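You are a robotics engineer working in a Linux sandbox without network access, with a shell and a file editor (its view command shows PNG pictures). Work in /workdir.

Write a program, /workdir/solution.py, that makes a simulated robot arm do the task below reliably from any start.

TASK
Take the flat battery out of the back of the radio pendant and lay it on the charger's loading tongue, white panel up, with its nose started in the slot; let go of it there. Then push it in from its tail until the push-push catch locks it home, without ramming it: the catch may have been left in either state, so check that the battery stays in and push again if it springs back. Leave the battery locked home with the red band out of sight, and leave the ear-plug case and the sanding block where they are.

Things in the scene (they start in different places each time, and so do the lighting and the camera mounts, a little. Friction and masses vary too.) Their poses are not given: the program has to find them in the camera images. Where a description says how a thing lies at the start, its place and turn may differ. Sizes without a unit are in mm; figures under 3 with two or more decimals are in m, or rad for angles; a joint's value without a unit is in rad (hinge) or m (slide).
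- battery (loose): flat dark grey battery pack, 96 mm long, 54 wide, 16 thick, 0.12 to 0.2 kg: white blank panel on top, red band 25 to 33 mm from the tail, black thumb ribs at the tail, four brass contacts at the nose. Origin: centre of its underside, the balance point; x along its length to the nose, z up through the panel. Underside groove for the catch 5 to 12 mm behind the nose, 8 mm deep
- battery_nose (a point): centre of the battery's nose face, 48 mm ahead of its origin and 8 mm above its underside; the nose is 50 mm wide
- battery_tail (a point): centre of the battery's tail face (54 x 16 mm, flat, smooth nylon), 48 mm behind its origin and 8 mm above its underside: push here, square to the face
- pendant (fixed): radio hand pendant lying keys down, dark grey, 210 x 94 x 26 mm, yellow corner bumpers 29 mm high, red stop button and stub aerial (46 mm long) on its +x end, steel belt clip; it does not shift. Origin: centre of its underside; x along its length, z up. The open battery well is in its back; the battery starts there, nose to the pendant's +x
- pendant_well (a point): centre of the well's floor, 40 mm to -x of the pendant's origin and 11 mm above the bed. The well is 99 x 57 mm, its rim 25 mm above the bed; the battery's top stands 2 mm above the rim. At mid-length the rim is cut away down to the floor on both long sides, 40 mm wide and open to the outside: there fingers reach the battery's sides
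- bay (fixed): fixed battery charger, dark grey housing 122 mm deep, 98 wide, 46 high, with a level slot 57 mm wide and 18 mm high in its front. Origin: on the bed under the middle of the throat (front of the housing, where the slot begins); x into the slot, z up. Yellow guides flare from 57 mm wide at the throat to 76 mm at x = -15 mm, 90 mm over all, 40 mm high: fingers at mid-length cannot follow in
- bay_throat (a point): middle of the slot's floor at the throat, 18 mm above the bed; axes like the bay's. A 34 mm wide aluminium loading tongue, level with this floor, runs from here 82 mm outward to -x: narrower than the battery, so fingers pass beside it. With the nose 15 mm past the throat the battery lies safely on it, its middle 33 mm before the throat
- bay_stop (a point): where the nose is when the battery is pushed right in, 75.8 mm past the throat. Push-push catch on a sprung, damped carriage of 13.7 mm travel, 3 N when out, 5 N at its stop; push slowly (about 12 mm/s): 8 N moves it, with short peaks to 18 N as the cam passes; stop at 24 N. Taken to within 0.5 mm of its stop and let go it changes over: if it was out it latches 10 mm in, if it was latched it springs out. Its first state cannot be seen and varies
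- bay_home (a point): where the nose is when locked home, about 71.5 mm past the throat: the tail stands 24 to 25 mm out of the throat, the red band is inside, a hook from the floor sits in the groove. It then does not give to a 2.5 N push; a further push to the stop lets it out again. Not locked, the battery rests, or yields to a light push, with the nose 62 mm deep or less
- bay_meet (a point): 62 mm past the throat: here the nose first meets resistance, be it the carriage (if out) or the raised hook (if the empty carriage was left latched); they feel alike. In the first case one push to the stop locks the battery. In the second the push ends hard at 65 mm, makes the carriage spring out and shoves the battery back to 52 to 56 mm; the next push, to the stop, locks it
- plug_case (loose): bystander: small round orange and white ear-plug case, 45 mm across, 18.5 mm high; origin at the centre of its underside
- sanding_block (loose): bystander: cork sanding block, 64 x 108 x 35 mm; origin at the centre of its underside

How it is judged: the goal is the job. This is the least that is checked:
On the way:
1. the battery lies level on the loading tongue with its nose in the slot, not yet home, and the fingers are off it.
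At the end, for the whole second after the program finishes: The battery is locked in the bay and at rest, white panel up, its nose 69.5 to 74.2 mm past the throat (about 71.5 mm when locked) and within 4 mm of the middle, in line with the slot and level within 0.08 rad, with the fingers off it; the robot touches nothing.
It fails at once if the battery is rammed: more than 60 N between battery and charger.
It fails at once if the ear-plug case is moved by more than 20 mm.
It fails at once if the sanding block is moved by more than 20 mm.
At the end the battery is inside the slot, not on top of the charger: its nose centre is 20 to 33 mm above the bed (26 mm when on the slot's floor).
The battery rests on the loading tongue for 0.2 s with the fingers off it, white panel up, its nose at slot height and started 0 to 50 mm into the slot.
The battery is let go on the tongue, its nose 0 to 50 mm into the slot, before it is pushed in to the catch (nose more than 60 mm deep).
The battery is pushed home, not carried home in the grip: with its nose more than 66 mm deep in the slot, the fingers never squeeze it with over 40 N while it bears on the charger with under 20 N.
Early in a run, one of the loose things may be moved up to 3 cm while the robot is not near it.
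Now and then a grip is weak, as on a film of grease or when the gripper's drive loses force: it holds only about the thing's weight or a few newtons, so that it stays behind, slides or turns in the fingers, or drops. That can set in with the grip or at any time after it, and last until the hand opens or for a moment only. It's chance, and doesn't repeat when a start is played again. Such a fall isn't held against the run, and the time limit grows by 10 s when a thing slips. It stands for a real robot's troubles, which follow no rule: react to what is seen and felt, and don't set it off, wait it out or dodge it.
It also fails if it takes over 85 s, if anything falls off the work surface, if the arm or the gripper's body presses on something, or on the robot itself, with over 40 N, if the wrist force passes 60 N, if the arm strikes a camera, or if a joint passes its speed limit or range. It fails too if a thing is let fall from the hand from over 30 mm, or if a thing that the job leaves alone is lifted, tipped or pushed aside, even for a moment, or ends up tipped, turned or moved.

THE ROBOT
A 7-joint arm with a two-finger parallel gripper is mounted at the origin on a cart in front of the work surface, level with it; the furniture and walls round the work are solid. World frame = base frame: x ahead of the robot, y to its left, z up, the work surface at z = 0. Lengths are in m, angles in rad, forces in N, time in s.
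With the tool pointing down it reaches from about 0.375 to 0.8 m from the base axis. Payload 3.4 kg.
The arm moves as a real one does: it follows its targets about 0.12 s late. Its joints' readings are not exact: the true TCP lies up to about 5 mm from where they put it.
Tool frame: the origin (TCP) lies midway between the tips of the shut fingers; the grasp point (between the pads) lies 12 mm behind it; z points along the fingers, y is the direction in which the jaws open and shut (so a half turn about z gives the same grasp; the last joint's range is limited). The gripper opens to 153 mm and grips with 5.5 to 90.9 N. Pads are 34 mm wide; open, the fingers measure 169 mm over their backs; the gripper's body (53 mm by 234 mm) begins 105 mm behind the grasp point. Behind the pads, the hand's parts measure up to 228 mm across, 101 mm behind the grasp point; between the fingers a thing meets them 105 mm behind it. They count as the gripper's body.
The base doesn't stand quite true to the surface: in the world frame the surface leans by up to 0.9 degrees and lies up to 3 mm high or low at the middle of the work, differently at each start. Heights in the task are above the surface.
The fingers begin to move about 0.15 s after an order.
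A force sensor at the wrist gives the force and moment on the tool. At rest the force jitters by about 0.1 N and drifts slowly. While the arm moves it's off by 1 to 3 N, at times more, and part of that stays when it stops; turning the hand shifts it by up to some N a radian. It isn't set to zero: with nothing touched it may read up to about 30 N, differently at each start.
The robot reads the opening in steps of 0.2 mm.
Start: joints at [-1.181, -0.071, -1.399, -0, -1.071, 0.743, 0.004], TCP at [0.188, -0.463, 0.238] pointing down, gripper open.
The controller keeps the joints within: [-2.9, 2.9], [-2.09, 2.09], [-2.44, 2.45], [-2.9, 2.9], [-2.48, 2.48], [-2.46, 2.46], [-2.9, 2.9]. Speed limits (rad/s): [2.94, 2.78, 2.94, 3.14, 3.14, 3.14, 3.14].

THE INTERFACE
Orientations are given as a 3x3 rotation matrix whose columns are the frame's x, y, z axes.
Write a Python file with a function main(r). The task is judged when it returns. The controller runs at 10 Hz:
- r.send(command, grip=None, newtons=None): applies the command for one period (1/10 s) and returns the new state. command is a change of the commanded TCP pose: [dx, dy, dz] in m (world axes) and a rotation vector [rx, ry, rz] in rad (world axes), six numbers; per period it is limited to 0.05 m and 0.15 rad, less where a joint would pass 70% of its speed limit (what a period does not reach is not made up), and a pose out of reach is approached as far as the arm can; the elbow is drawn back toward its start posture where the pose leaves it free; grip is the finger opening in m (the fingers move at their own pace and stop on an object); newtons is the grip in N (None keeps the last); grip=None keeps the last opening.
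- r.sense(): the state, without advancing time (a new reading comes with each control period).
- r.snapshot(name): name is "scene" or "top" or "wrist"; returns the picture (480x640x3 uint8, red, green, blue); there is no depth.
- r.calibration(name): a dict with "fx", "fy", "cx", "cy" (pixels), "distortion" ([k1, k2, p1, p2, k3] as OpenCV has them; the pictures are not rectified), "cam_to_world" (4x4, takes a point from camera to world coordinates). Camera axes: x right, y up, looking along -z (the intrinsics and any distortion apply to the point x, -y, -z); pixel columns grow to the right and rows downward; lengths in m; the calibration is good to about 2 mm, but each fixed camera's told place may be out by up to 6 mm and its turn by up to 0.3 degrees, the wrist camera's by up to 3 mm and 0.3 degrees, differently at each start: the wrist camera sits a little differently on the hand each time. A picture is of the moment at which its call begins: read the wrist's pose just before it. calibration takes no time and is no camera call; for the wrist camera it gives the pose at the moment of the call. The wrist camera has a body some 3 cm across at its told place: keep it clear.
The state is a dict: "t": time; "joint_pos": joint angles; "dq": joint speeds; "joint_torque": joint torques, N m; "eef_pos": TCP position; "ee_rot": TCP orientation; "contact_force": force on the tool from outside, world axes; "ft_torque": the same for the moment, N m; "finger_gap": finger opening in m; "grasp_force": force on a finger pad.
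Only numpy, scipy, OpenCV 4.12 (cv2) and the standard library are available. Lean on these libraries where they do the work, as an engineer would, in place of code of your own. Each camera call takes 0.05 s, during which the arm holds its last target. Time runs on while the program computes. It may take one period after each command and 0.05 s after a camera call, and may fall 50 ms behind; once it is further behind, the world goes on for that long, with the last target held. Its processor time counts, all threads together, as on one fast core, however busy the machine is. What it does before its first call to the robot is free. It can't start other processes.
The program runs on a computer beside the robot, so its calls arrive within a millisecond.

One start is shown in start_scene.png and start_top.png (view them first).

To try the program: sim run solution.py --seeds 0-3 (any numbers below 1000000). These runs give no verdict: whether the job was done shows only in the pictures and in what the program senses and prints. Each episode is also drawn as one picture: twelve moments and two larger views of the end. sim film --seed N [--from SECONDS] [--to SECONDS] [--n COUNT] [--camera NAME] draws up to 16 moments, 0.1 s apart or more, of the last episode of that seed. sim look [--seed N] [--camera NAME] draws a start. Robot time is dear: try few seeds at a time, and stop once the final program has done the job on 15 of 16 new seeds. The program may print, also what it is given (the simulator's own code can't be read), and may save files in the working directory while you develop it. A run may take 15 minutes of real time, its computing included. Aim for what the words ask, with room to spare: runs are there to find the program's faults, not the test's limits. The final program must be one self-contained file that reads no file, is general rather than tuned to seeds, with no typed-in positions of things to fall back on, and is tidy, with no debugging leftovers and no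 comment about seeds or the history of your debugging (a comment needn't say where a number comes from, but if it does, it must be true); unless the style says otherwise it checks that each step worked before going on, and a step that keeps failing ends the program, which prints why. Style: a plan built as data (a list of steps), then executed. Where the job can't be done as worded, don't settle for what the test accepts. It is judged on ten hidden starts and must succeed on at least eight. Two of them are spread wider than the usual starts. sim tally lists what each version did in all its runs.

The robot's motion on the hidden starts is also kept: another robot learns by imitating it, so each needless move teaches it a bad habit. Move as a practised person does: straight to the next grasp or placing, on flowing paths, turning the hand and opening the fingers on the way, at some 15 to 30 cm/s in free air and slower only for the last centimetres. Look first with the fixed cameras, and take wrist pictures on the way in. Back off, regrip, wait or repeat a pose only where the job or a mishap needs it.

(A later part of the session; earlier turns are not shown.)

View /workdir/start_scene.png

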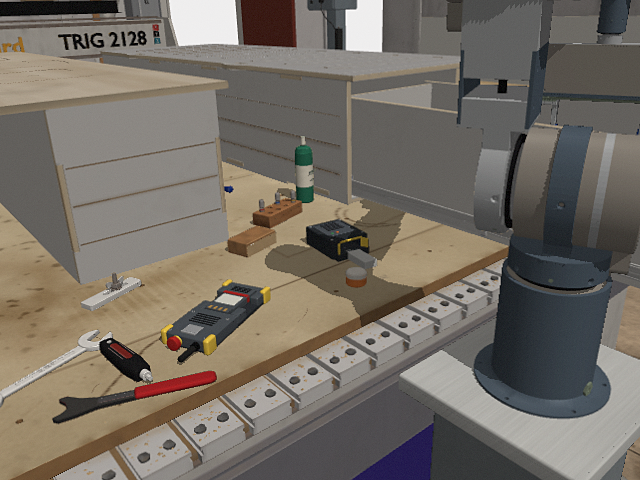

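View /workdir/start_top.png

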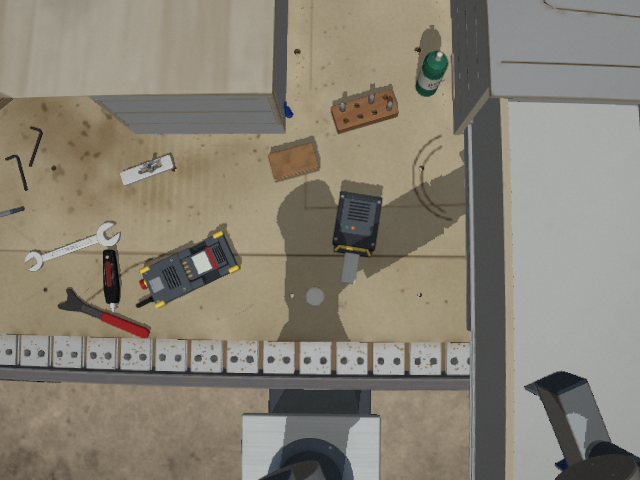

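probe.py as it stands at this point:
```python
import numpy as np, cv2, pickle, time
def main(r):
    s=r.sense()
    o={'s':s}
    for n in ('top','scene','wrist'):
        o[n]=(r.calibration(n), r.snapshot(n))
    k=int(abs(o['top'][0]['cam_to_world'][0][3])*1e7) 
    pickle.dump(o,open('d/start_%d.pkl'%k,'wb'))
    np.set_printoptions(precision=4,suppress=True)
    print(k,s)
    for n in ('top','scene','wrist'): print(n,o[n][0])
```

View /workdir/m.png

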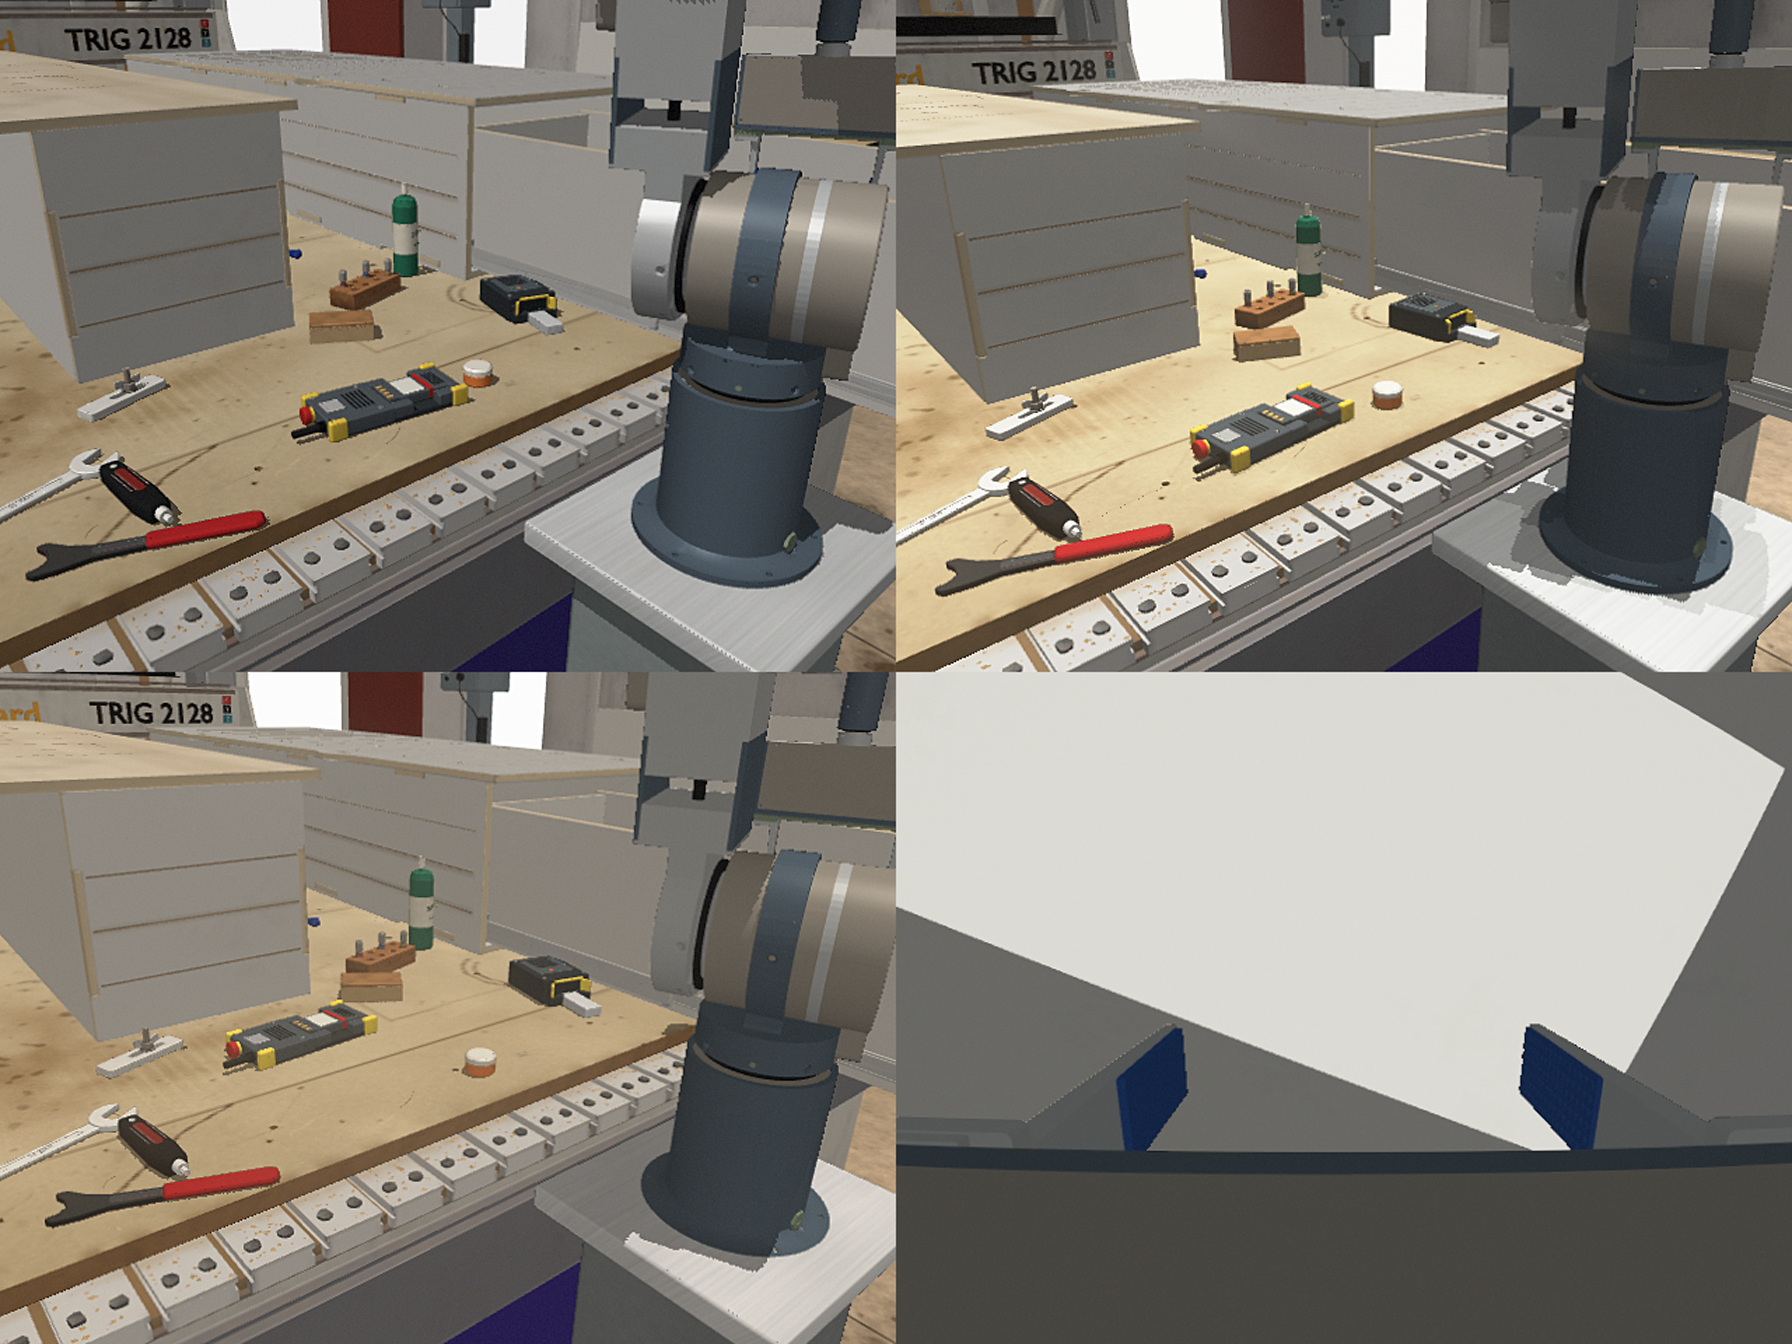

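```bash
cd /workdir; cat > geo.py <<'E'
import numpy as np, cv2, pickle
def K(c): return np.array([[c['fx'],0,c['cx']],[0,c['fy'],c['cy']],[0,0,1.]])
def ray(c,uv):
    n=cv2.undistortPoints(np.array(uv,float).reshape(-1,1,2),K(c),np.array(c['distortion'])).reshape(-1,2)
    d=np.c_[n[:,0],-n[:,1],-np.ones(len(n))]@c['cam_to_world'][:3,:3].T
    return c['cam_to_world'][:3,3],d
def onz(c,uv,z):
    o,d=ray(c,uv); return o+d*((z-o[2])/d[:,2])[:,None]
def proj(c,P):
    T=c['cam_to_world']; p=(np.atleast_2d(P)-T[:3,3])@T[:3,:3]*[1,-1,-1]
    return cv2.projectPoints(p,np.zeros(3),np.zeros(3),K(c),np.array(c['distortion']))[0].reshape(-1,2)
def tri(cs,uvs):
    A=0;b=0
    for c,uv in zip(cs,uvs):
        o,d=ray(c,uv); d=d[0]/np.linalg.norm(d[0]); M=np.eye(3)-np.outer(d,d); A=A+M;b=b+M@o
    return np.linalg.solve(A,b)
E
python3 -c "
from geo import *
o=pickle.load(open('d/start_4477485.pkl','rb'))
cv2.imwrite('m.png',cv2.resize(o['top'][1][:,320:,::-1],None,fx=3,fy=3,interpolation=cv2.INTER_CUBIC))
cv2.imwrite('m2.png',cv2.resize(o['scene'][1][:320,200:,::-1],None,fx=3,fy=3,interpolation=cv2.INTER_CUBIC))
cv2.imwrite('m3.png',o['wrist'][1][:,:,::-1])
print(proj(o['top'][0],o['s']['eef_pos']),proj(o['scene'][0],o['s']['eef_pos']))
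T=np.eye(4);T[:3,:3]=o['s']['ee_rot'];T[:3,3]=o['s']['eef_pos']
print(np.linalg.inv(T)@o['wrist'][0]['cam_to_world'])
"
```

View /workdir/m.png

View /workdir/m2.png

```text
[[546.28177264 419.53529947]] [[565.81768006 142.26840943]]
[[ 7.94622744e-05 -9.73304114e-01 -2.29519269e-01 -7.41468778e-02]
 [-9.99999996e-01 -8.55390770e-05  1.65269851e-05  6.98852675e-03]
 [-3.57186490e-05  2.29519267e-01 -9.73304117e-01 -2.06794154e-01]
 [ 0.00000000e+00  0.00000000e+00  0.00000000e+00  1.00000000e+00]]
```

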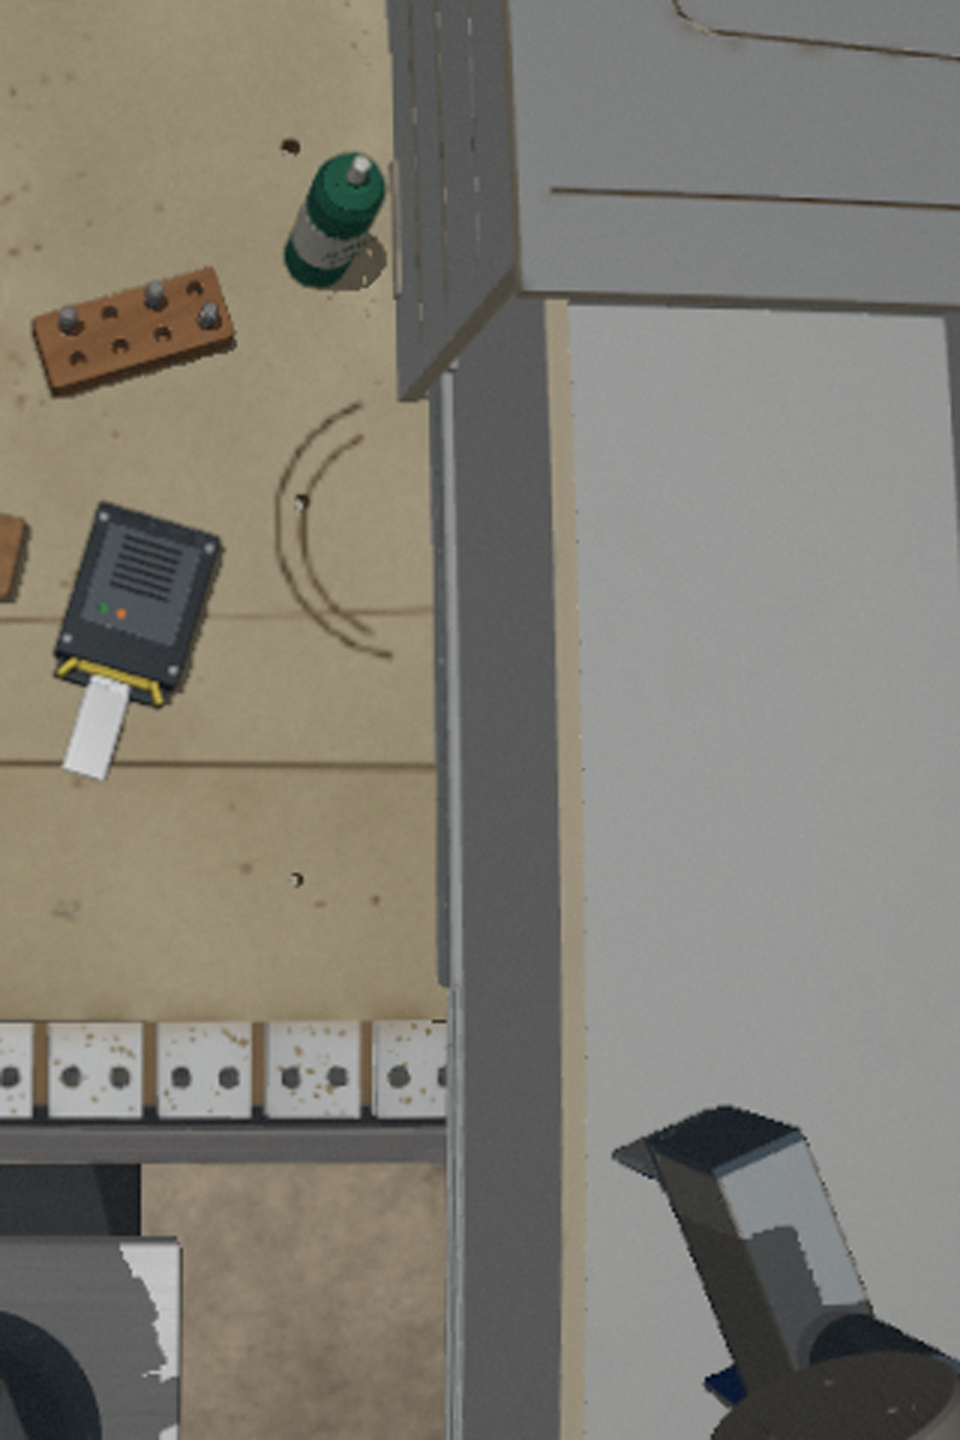

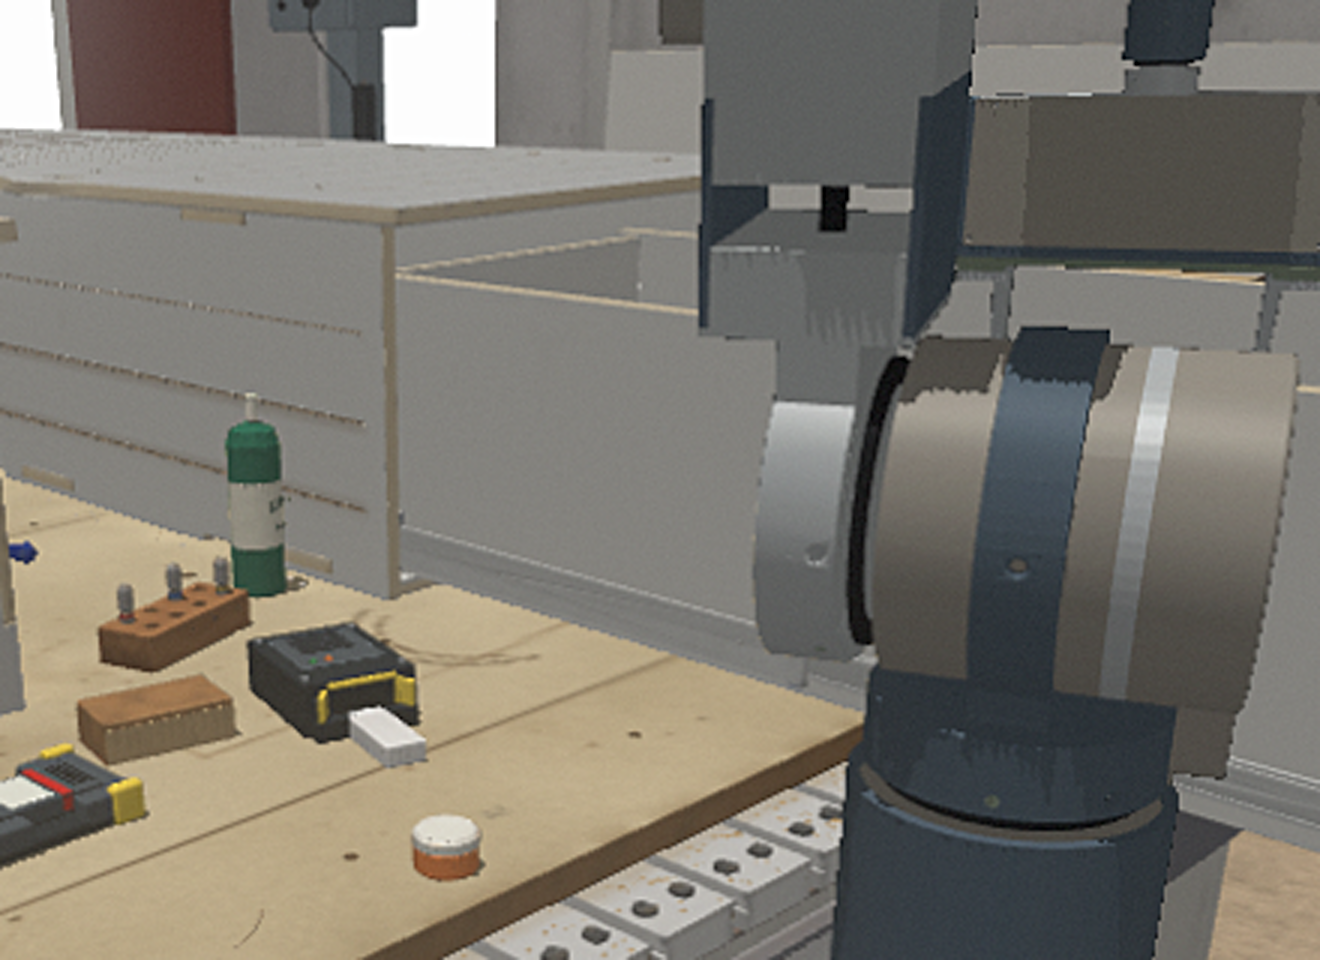

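```bash
cd /workdir; python3 -c "
from geo import *
np.set_printoptions(precision=3,suppress=True)
o=pickle.load(open('d/start_4477485.pkl','rb'))
T,S=o['top'][0],o['scene'][0]
t=lambda u,v:(320+(u-1)/3,(v-1)/3); s=lambda u,v:(200+(u-1)/3,(v-1)/3)
print('cab bottom',tri([T,S],[t(400,400),s(390,597)]),onz(T,t(400,400),0),onz(S,s(390,597),0))
print('cab top',tri([T,S],[t(520,285),s(392,215)]))
def line(ta,tb,pts):
    o1,d=ray(T,[ta,tb]); n=np.cross(d[0],d[1])
    o2,e=ray(S,pts)
    for x in e: print('  ',o2+x*(n@(o1-o2))/(n@x))
print('drawer top');line(t(548,310),t(562,1200),[s(400,274),s(700,314),s(1310,390)])
print('rail top');line(t(445,380),t(455,960),[s(405,528),s(750,622)])
print('rail bot');line(t(430,400),t(438,980),[s(440,583),s(800,688)])
print('bay',onz(T,[t(105,503),t(221,537),t(86,773)],0.046),onz(T,t(86,773),0.018),onz(S,s(407,748),.018))
print('left cab',onz(T,[(285,133),(125,133)],0), onz(T,[(275,93)],.33))
print('bottle',onz(T,t(315,260),0))
"

```

```text
cab bottom [ 0.812 -0.342 -0.003] [[ 0.816 -0.337  0.   ]] [[ 0.802 -0.34   0.   ]]
cab top [ 0.788 -0.337  0.358]
drawer top
   [ 0.808 -0.369  0.302]
   [ 0.466 -0.367  0.301]
   [ 0.019 -0.363  0.304]
rail top
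   [ 0.798 -0.358  0.066]
   [ 0.396 -0.356  0.07 ]
rail bot
   [ 0.748 -0.356  0.022]
   [ 0.343 -0.353  0.029]
bay [[ 0.72  -0.098  0.046]
 [ 0.694 -0.187  0.046]
 [ 0.513 -0.083  0.046]] [[ 0.515 -0.084  0.018]] [[ 0.496 -0.079  0.018]]
left cab [[0.814 0.067 0.   ]
 [0.817 0.459 0.   ]] [[0.801 0.06  0.33 ]]
bottle [[ 0.932 -0.271  0.   ]]
```

```bash
cd /workdir; python3 -c "
from geo import *
o=pickle.load(open('d/start_4477485.pkl','rb'))
cv2.imwrite('m.png',cv2.resize(o['top'][1][100:340,120:440,::-1],None,fx=4,fy=4,interpolation=cv2.INTER_CUBIC))
"
```

View /workdir/m.png

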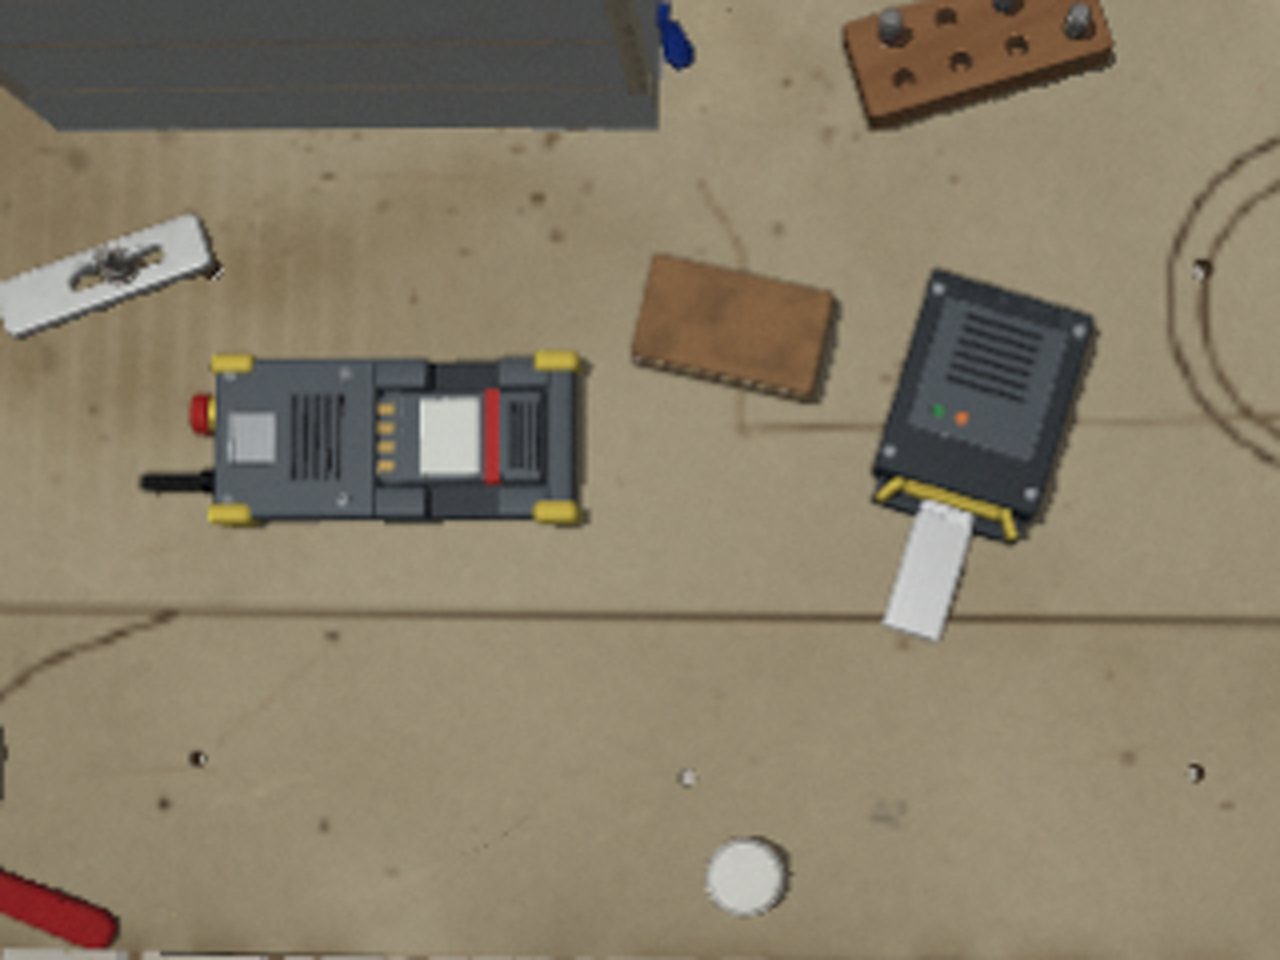

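```bash
cd /workdir; python3 -c "
from geo import *
o=pickle.load(open('d/start_4477485.pkl','rb'))
T=o['top'][0]
t=lambda u,v:(120+(u-1.5)/4,100+(v-1.5)/4)
print(onz(T,[t(460,436),t(230,362),t(556,360)],.027), onz(T,[t(948,505),t(912,633)],.018))
"
cat > probe.py <<'E'
import numpy as np, cv2, pickle
from scipy.spatial.transform import Rotation as Ro
np.set_printoptions(precision=4,suppress=True,linewidth=200)
def down(yaw): 
    c,s=np.cos(yaw),np.sin(yaw); return np.array([[-c,-s,0],[-s,c,0],[0,0,-1.]])
def main(r):
    s=r.sense(); P=[s['eef_pos'].copy(),s['ee_rot'].copy()]; L=[]; log=[]
    def go(p,R,v=0.2,grip=None,settle=4):
        p=np.array(p);d=p-P[0];w=Ro.from_matrix(R@P[1].T).as_rotvec()
        n=int(max(np.linalg.norm(d)/v*15,np.linalg.norm(w)/1.0*15,3))
        u=np.linspace(0,1,n+1);u=u*u*(3-2*u)
        for k in list(np.diff(u))+[0]*settle:
            s=r.send(np.r_[d*k,w*k],grip); P[0]=P[0]+d*k; log.append((P[0].copy(),s))
        P[:]=[p,R]; print('at',s['t'],(s['eef_pos']-p)*1e3,Ro.from_matrix(s['ee_rot']@R.T).as_rotvec(),s['contact_force'],s['joint_pos'])
    def pic(tag,names=('wrist',)):
        for n in names:
            s=r.sense();c=r.calibration(n);L.append((tag,n,s,c,r.snapshot(n)))
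    f0=s['contact_force']
    for i in range(50):
        s=r.send([0,0.0015,0,0,0,0]);P[0][1]+=0.0015
        if i%5==0: print(s['eef_pos'],s['contact_force']-f0)
        if np.linalg.norm(s['contact_force']-f0)>6: print('touch',s['eef_pos'],s['contact_force']-f0);break
    go([0.188,-0.463,0.238],P[1],settle=0)
    go([0.188,-0.463,0.35],P[1])
    yb=np.radians(-16.5)
    b=np.array([0.593,-0.106,0]);e=np.array([np.cos(yb),np.sin(yb),0])
    go(b-e*.04+[0,0,.35],down(yb));pic('b35')
    go(b-e*.04+[0,0,.15],down(yb),grip=.08);pic('b15',('wrist','scene'))
    go(b-e*.04+[0,0,.08],down(yb));pic('b08',('wrist','scene'))
    go(b-e*.04+[0,0,.03],down(yb));pic('b03',('wrist','scene'))
    go(b-e*.07+[0,0,.03],down(yb),grip=0,settle=10);pic('b03c',('wrist','scene'))
    go(b-e*.09+[0,0,.08],down(yb),grip=0.08);pic('b08b')
    go([0.631,0.168,.15],down(np.pi/2));pic('p15',('wrist','scene'))
    go([0.631,0.168,.08],down(np.pi/2));pic('p08')
    go([0.631,0.168,.04],down(np.pi/2));pic('p04',('wrist','scene'))
    pickle.dump((L,log),open('d/probe0.pkl','wb'))
E
```

```text
[[0.6268862  0.18025565 0.027     ]
 [0.6707367  0.31723609 0.027     ]
 [0.67152233 0.12486225 0.027     ]] [[ 0.58801807 -0.10334822  0.018     ]
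 [ 0.51357976 -0.08239359  0.018     ]]
```

```bash
cd /workdir; sed -i 's/0.631,0.168/0.627,0.178/g; s/0.593,-0.106/0.590,-0.104/' probe.py; sim run probe.py --seeds 0-0; python3 -c "
from geo import *
L,log=pickle.load(open('d/probe0.pkl','rb'))
im=[x[4][:,:,::-1] for x in L if x[1]=='wrist']
cv2.imwrite('m.png',np.vstack([np.hstack([a[:380] for a in im[i:i+3]]) for i in (0,3,6)]))
im=[x[4][:,:,::-1] for x in L if x[1]=='scene']
cv2.imwrite('m2.png',np.vstack([np.hstack([a for a in im[i:i+3]]) for i in (0,3)]))
"
```

View /workdir/m.png

View /workdir/m2.png

```text
seed 0: ran (23.15 s)
  peaks (forces smoothed over 0.04 s; joint_speed as a share of its limit): {'wrist_N': 2.75, 'joint_speed': 0.25}
  printed:
    [ 0.188  -0.4628  0.2379] [-0.     -0.2043  0.0077]
    [ 0.1881 -0.4558  0.2385] [-0.233  -0.1682 -0.1029]
    [ 0.1882 -0.4483  0.2385] [-0.0093 -0.0657 -0.1023]
    [ 0.1881 -0.4408  0.2385] [-0.0683  0.3438 -0.1147]
    [ 0.1881 -0.4333  0.2385] [-0.092  -0.037   0.0624]
    [ 0.1881 -0.4258  0.2385] [-0.0982 -0.1822 -0.0138]
    [ 0.1881 -0.4183  0.2385] [0.2821 0.3385 0.0523]
    [ 0.1881 -0.4108  0.2385] [-0.3243  0.0801 -0.3715]
    [ 0.1881 -0.4033  0.2385] [ 0.0121 -0.2137 -0.0215]
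    [ 0.1881 -0.3958  0.2385] [ 0.1806  0.1427 -0.0217]
    at 5.5 [0.6759 9.5959 0.523 ] [-0.0024 -0.0009 -0.001 ] [  6.2546  11.7851 -23.231 ] [-1.1726 -0.0968 -1.4206 -0.     -1.0857  0.731   0.0133]
    at 6.7 [-0.1376  0.5224 -0.6487] [0.0012 0.0006 0.0002] [  7.1907  13.9764 -23.3421] [-1.1812 -0.0245 -1.1369 -0.     -1.081   0.9509  0.0036]
    at 10.9 [ 0.1277 -0.6519  0.7756] [-0.0005 -0.0015 -0.0004] [  4.9794  13.3931 -23.1125] [-0.1639  0.1414 -0.9845 -0.0003 -0.9838  1.0304  0.1244]
    at 12.75 [ 0.681  -0.5326  1.1682] [-0.0007 -0.0025  0.0001] [  4.8058  13.3355 -23.1054] [-0.1635  0.1077 -1.4051 -0.0003 -0.9511  0.6752  0.1244]
    at 13.75 [ 1.5545 -0.6769  2.054 ] [-0.001  -0.0042  0.    ] [  4.7148  13.4155 -23.3055] [-0.1635  0.1462 -1.5024 -0.0003 -0.911   0.5777  0.1245]
    at 14.55 [ 1.9782 -0.744   2.3171] [-0.0011 -0.0049  0.    ] [  5.2506  13.3611 -22.9012] [-0.1635  0.1896 -1.5575 -0.0003 -0.8741  0.5153  0.1245]
    at 15.95 [ 0.3924 -0.4123  0.6635] [-0.0006 -0.0018  0.0001] [  5.0458  13.5586 -23.2121] [-0.1564  0.1064 -1.647  -0.0003 -0.9082  0.4782  0.1315]
    at 16.85 [-0.4053 -0.4989 -0.4214] [-0.0002  0.0008 -0.0003] [  4.9836  13.4162 -23.3647] [-0.1516  0.0062 -1.6448 -0.0003 -0.9723  0.519   0.1367]
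    at 20.0 [-0.1095 -0.2206  0.5904] [0.0014 0.0002 0.0003] [  5.2111   9.3203 -23.1959] [ 0.2781  0.3806 -1.1159  0.0014 -0.8373  0.8076 -1.2929]
    at 21.0 [1.4998 0.0706 2.1049] [ 0.0023 -0.003   0.    ] [  4.9507   9.2525 -23.2971] [ 0.2779  0.4138 -1.2088  0.0014 -0.8059  0.7094 -1.293 ]
    at 21.75 [ 1.3261 -0.0309  1.7299] [ 0.0021 -0.0025 -0.    ] [  5.4124  10.0244 -22.9573] [ 0.2779  0.4442 -1.2515  0.0013 -0.7841  0.6588 -1.293 ]
seed 0 drawn, picture: /workdir/pics/film_2_0.png
1 run
```

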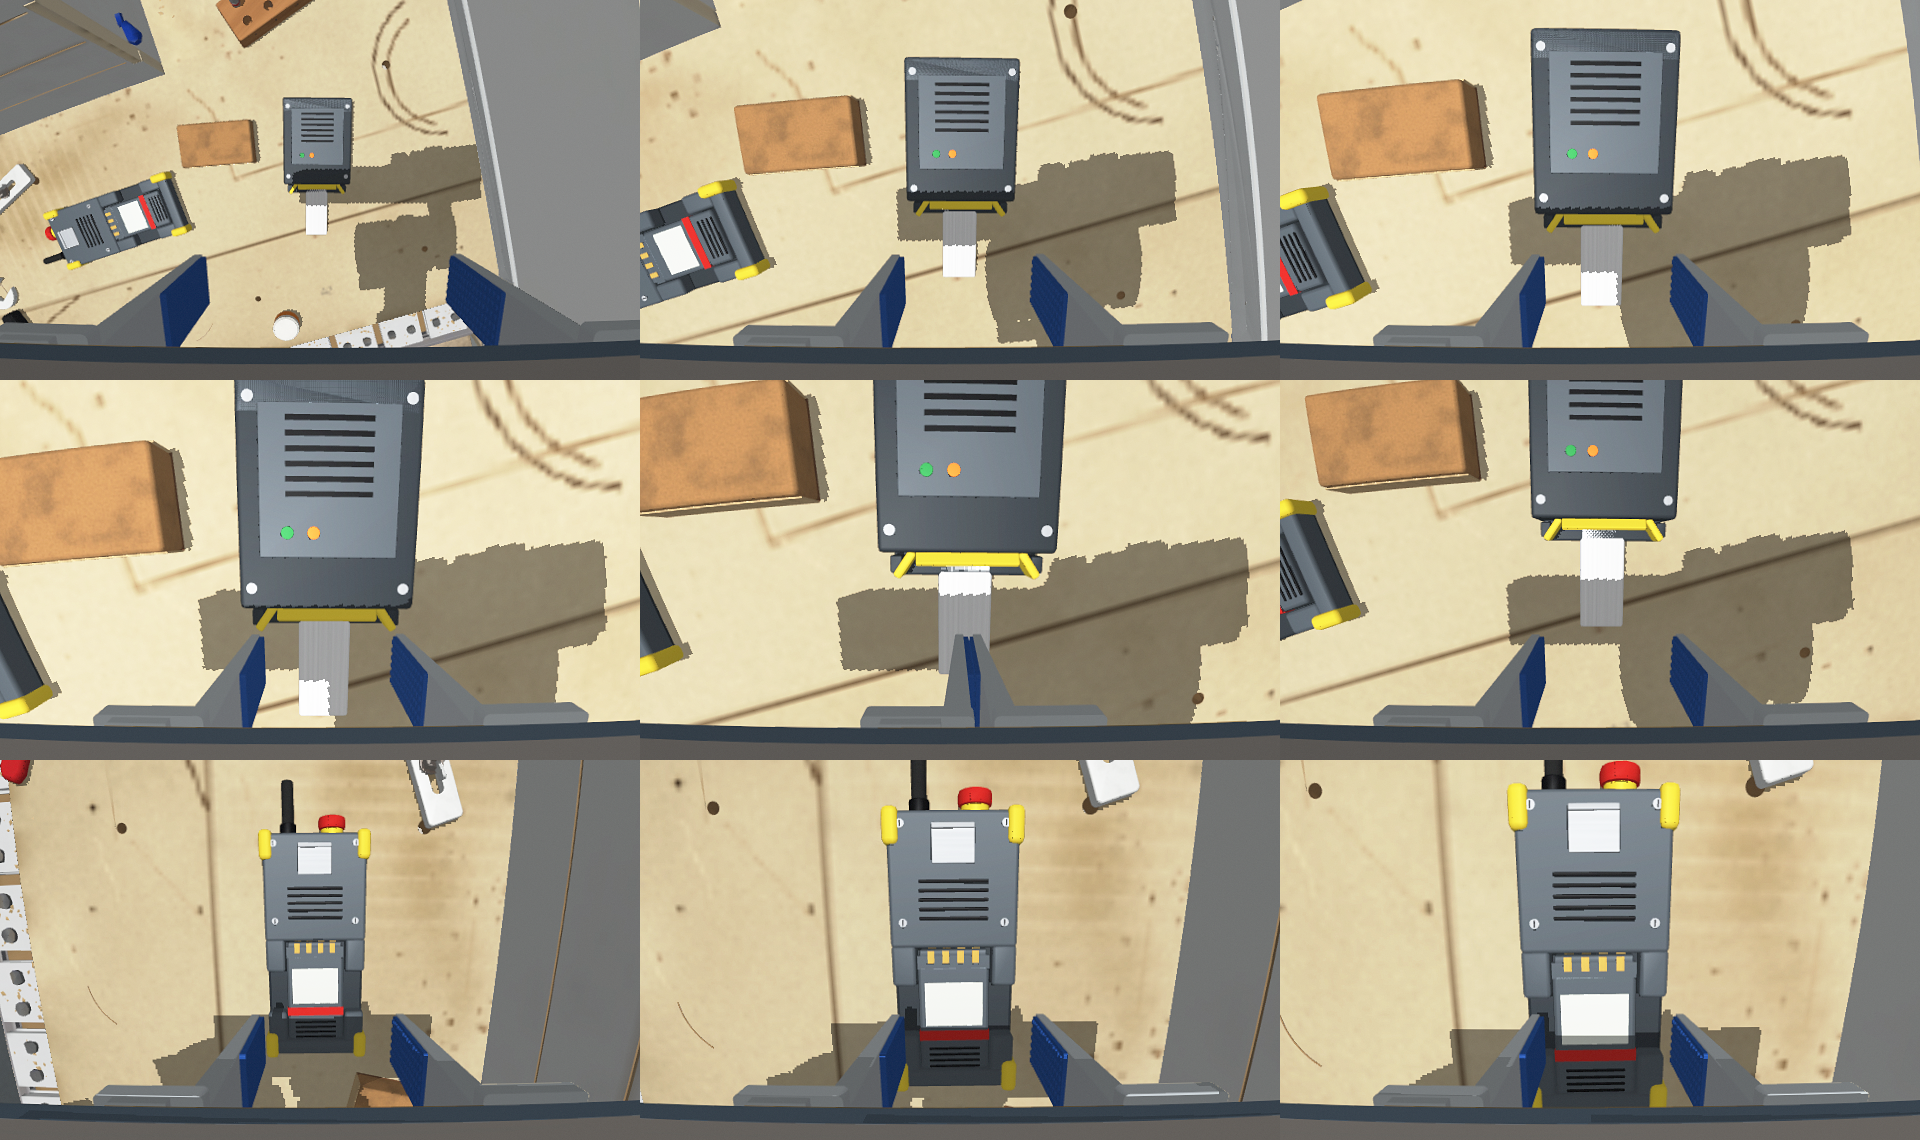

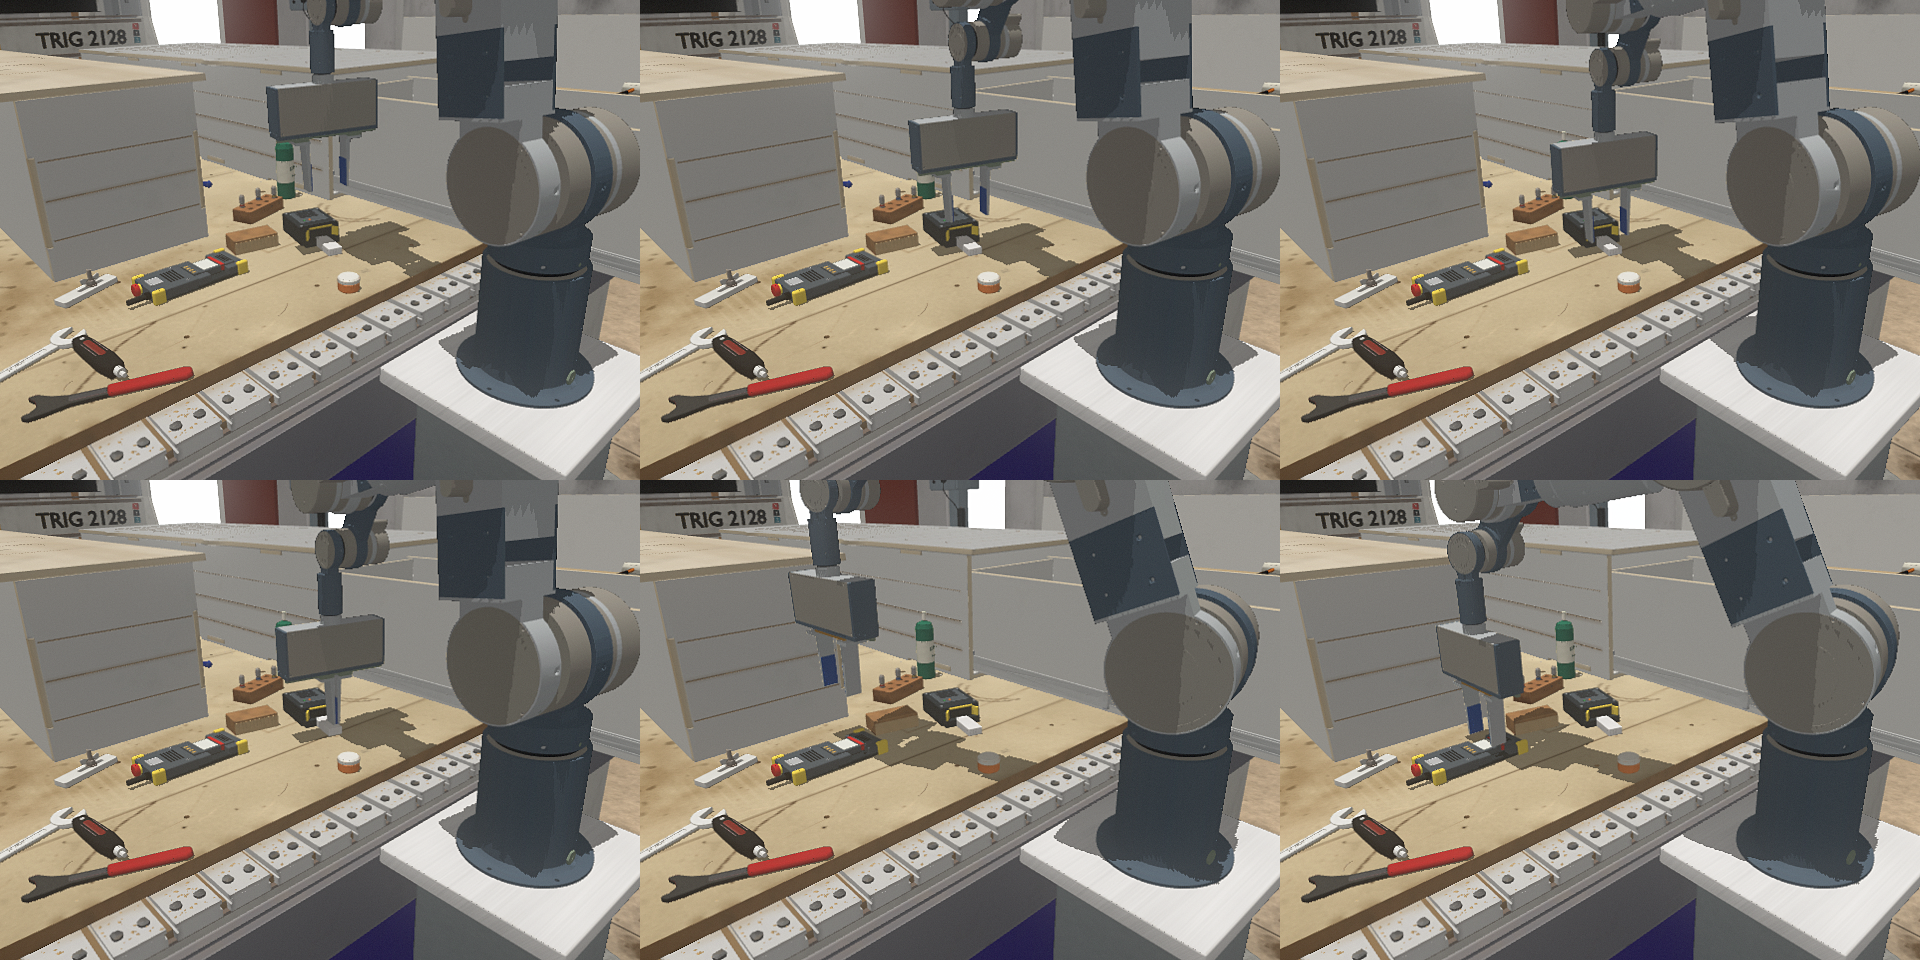

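```bash
cd /workdir; cat > rect.py <<'E'
from geo import *
def rect(c,im,p,yaw,z,xr,yr,res):
    xs=np.arange(xr[1],xr[0],-res);ys=np.arange(yr,-yr,-res)
    X,Y=np.meshgrid(xs,ys,indexing='ij');cs,sn=np.cos(yaw),np.sin(yaw)
    P=np.c_[(p[0]+cs*X-sn*Y).ravel(),(p[1]+sn*X+cs*Y).ravel(),np.full(X.size,z)]
    uv=proj(c,P).reshape(*X.shape,2).astype('f4')
    o=cv2.remap(im[:,:,::-1].copy(),uv,None,cv2.INTER_CUBIC)
    for x in np.arange(np.ceil(xr[0]*100),xr[1]*100):
        v=int(round((xr[1]-x/100)/res));cv2.line(o,(0,v),(25,v),(255,0,255));cv2.putText(o,'%d'%(x*10),(28,v+4),0,.4,(255,0,255))
    for y in np.arange(-np.floor(yr*100),yr*100):
        u=int(round((yr-y/100)/res));cv2.line(o,(u,0),(u,20),(255,0,255));cv2.putText(o,'%d'%(y*10),(u-10,32),0,.4,(255,0,255))
    return o
E
python3 -c "
from rect import *
np.set_printoptions(precision=2,suppress=True,linewidth=200)
L,log=pickle.load(open('d/probe0.pkl','rb'))
W={x[0]:x for x in L if x[1]=='wrist'}
a=rect(W['b08'][3],W['b08'][4],(.590,-.104),np.radians(-16.5),.046,(-.09,.135),.065,.0002)
b=rect(W['p04'][3],W['p04'][4],(.627,.178),np.pi/2,.027,(-.065,.16),.065,.0002)
c=cv2.resize(W['b03c'][4][130:350,220:420,::-1],None,fx=3,fy=3,interpolation=cv2.INTER_CUBIC)
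c2=cv2.resize(W['b03'][4][190:345,220:420,::-1],None,fx=3,fy=3,interpolation=cv2.INTER_CUBIC)
cv2.imwrite('m.png',np.hstack([a[:1125],b[:1125],np.vstack([c,c2])]))
for p,s in log:
    if 10.8<s['t']<16.2: print('%.2f'%s['t'],p*1e3,(s['eef_pos']-p)*1e3,s['contact_force'],'%.1f'%(s['finger_gap']*1e3))
"
```

View /workdir/m.png

```text
10.90 [551.65 -92.64 350.  ] [ 0.13 -0.65  0.78] [  4.98  13.39 -23.11] 152.9
11.05 [551.65 -92.64 347.08] [ 0.07 -0.64  3.45] [  5.22  13.4  -22.89] 152.9
11.15 [551.65 -92.64 338.92] [ 0.65 -0.68  9.09] [  4.54  13.41 -22.86] 148.1
11.25 [551.65 -92.64 326.38] [ 1.42 -0.72 14.3 ] [  5.22  13.65 -22.12] 128.9
11.35 [551.65 -92.64 310.35] [ 0.82 -0.59 17.58] [  4.44  13.06 -22.47] 107.0
11.45 [551.65 -92.64 291.69] [ 0.28 -0.47 19.99] [  4.87  12.75 -24.09] 86.1
11.55 [551.65 -92.64 271.28] [ 0.02 -0.42 21.87] [  4.76  13.22 -23.1 ] 80.8
11.65 [551.65 -92.64 250.  ] [-0.73 -0.29 22.74] [  5.34  13.19 -22.  ] 80.1
11.75 [551.65 -92.64 228.72] [-1.14 -0.22 22.68] [  5.31  12.05 -22.94] 80.1
11.85 [551.65 -92.64 208.31] [-1.45 -0.17 21.64] [  4.36  12.58 -22.58] 80.1
11.95 [551.65 -92.64 189.65] [-1.79 -0.12 19.73] [  6.38  12.66 -24.11] 80.1
12.05 [551.65 -92.64 173.62] [-2.   -0.09 17.34] [  4.9   13.67 -24.49] 80.1
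12.15 [551.65 -92.64 161.08] [-2.11 -0.07 13.72] [  5.68  13.15 -24.02] 80.1
12.25 [551.65 -92.64 152.92] [-1.66 -0.14  9.28] [  5.04  14.13 -23.95] 80.1
12.35 [551.65 -92.64 150.  ] [-1.09 -0.24  4.09] [  5.38  13.72 -24.29] 80.1
12.45 [551.65 -92.64 150.  ] [-0.54 -0.32  0.9 ] [  4.53  13.42 -23.54] 80.1
12.55 [551.65 -92.64 150.  ] [ 0.2  -0.45  0.89] [  5.    13.53 -23.07] 80.1
12.65 [551.65 -92.64 150.  ] [ 0.56 -0.52  1.14] [  5.08  13.47 -23.1 ] 80.1
12.75 [551.65 -92.64 150.  ] [ 0.68 -0.53  1.17] [  4.81  13.34 -23.11] 80.1
12.95 [551.65 -92.64 142.72] [ 1.18 -0.62  8.09] [  4.81  13.17 -22.33] 80.1
13.05 [551.65 -92.64 125.36] [ 2.58 -0.84 20.03] [  5.07  12.92 -21.29] 80.1
13.15 [551.65 -92.64 104.64] [ 2.6  -0.85 24.8 ] [  5.99  12.77 -22.2 ] 80.1
13.25 [551.65 -92.64  87.28] [-0.47 -0.34 19.35] [  5.16  13.72 -23.61] 80.1
13.35 [551.65 -92.64  80.  ] [-3.58  0.17  6.79] [  5.61  13.3  -24.74] 80.1
13.45 [551.65 -92.64  80.  ] [-4.11  0.26 -2.17] [  4.42  13.94 -24.34] 80.1
13.55 [551.65 -92.64  80.  ] [-1.56 -0.17 -1.36] [  4.76  13.77 -23.53] 80.1
13.65 [551.65 -92.64  80.  ] [ 0.97 -0.58  1.24] [  4.87  13.36 -23.23] 80.1
13.75 [551.65 -92.64  80.  ] [ 1.55 -0.68  2.05] [  4.71  13.42 -23.31] 80.1
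13.95 [551.65 -92.64  67.04] [ 1.82 -0.72 13.75] [  3.79  13.39 -21.78] 80.1
14.05 [551.65 -92.64  42.96] [ 4.09 -1.1  28.24] [  4.75  13.89 -20.84] 80.1
14.15 [551.65 -92.64  30.  ] [ 1.91 -0.74 18.76] [  5.32  14.79 -23.69] 80.1
14.25 [551.65 -92.64  30.  ] [-5.06  0.42 -1.22] [  4.55  13.19 -26.29] 80.1
14.35 [551.65 -92.64  30.  ] [-5.61  0.52 -4.99] [  4.5   13.46 -24.05] 80.1
14.45 [551.65 -92.64  30.  ] [-0.64 -0.31 -0.63] [  5.1   13.5  -23.39] 80.1
14.55 [551.65 -92.64  30.  ] [ 1.98 -0.74  2.32] [  5.25  13.36 -22.9 ] 80.1
14.75 [544.19 -90.43  30.  ] [ 8.63 -2.74  1.84] [  5.83  12.88 -23.27] 80.1
14.85 [530.34 -86.33  30.  ] [15.93 -4.97  1.12] [  5.76  13.01 -23.81] 75.2
14.95 [522.88 -84.12  30.  ] [ 9.99 -3.37  0.53] [  4.02  13.08 -23.43] 55.9
15.05 [522.88 -84.12  30.  ] [-0.43 -0.39  0.18] [  3.14  13.36 -22.97] 34.0
15.15 [522.88 -84.12  30.  ] [-1.31  0.03  0.66] [  3.96  13.62 -23.59] 12.0
15.25 [522.88 -84.12  30.  ] [ 1.03 -0.33  1.45] [  5.26  13.56 -23.1 ] 1.5
15.35 [522.88 -84.12  30.  ] [ 1.67 -0.44  1.37] [  5.16  13.1  -23.29] 0.5
15.45 [522.88 -84.12  30.  ] [ 1.41 -0.39  1.09] [  5.17  13.51 -23.18] 0.5
15.55 [522.88 -84.12  30.  ] [ 0.85 -0.31  0.61] [  4.86  12.97 -23.57] 0.5
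15.65 [522.88 -84.12  30.  ] [ 0.38 -0.23  0.24] [  5.22  13.06 -23.46] 0.5
15.75 [522.88 -84.12  30.  ] [ 0.28 -0.23  0.32] [  5.23  13.26 -23.42] 0.5
15.85 [522.88 -84.12  30.  ] [ 0.36 -0.33  0.54] [  5.02  13.48 -23.19] 0.5
15.95 [522.88 -84.12  30.  ] [ 0.39 -0.41  0.66] [  5.05  13.56 -23.21] 0.5
16.15 [519.89 -83.23  37.81] [ 2.49 -1.2  -6.63] [  5.8   13.28 -24.46] 0.5
```

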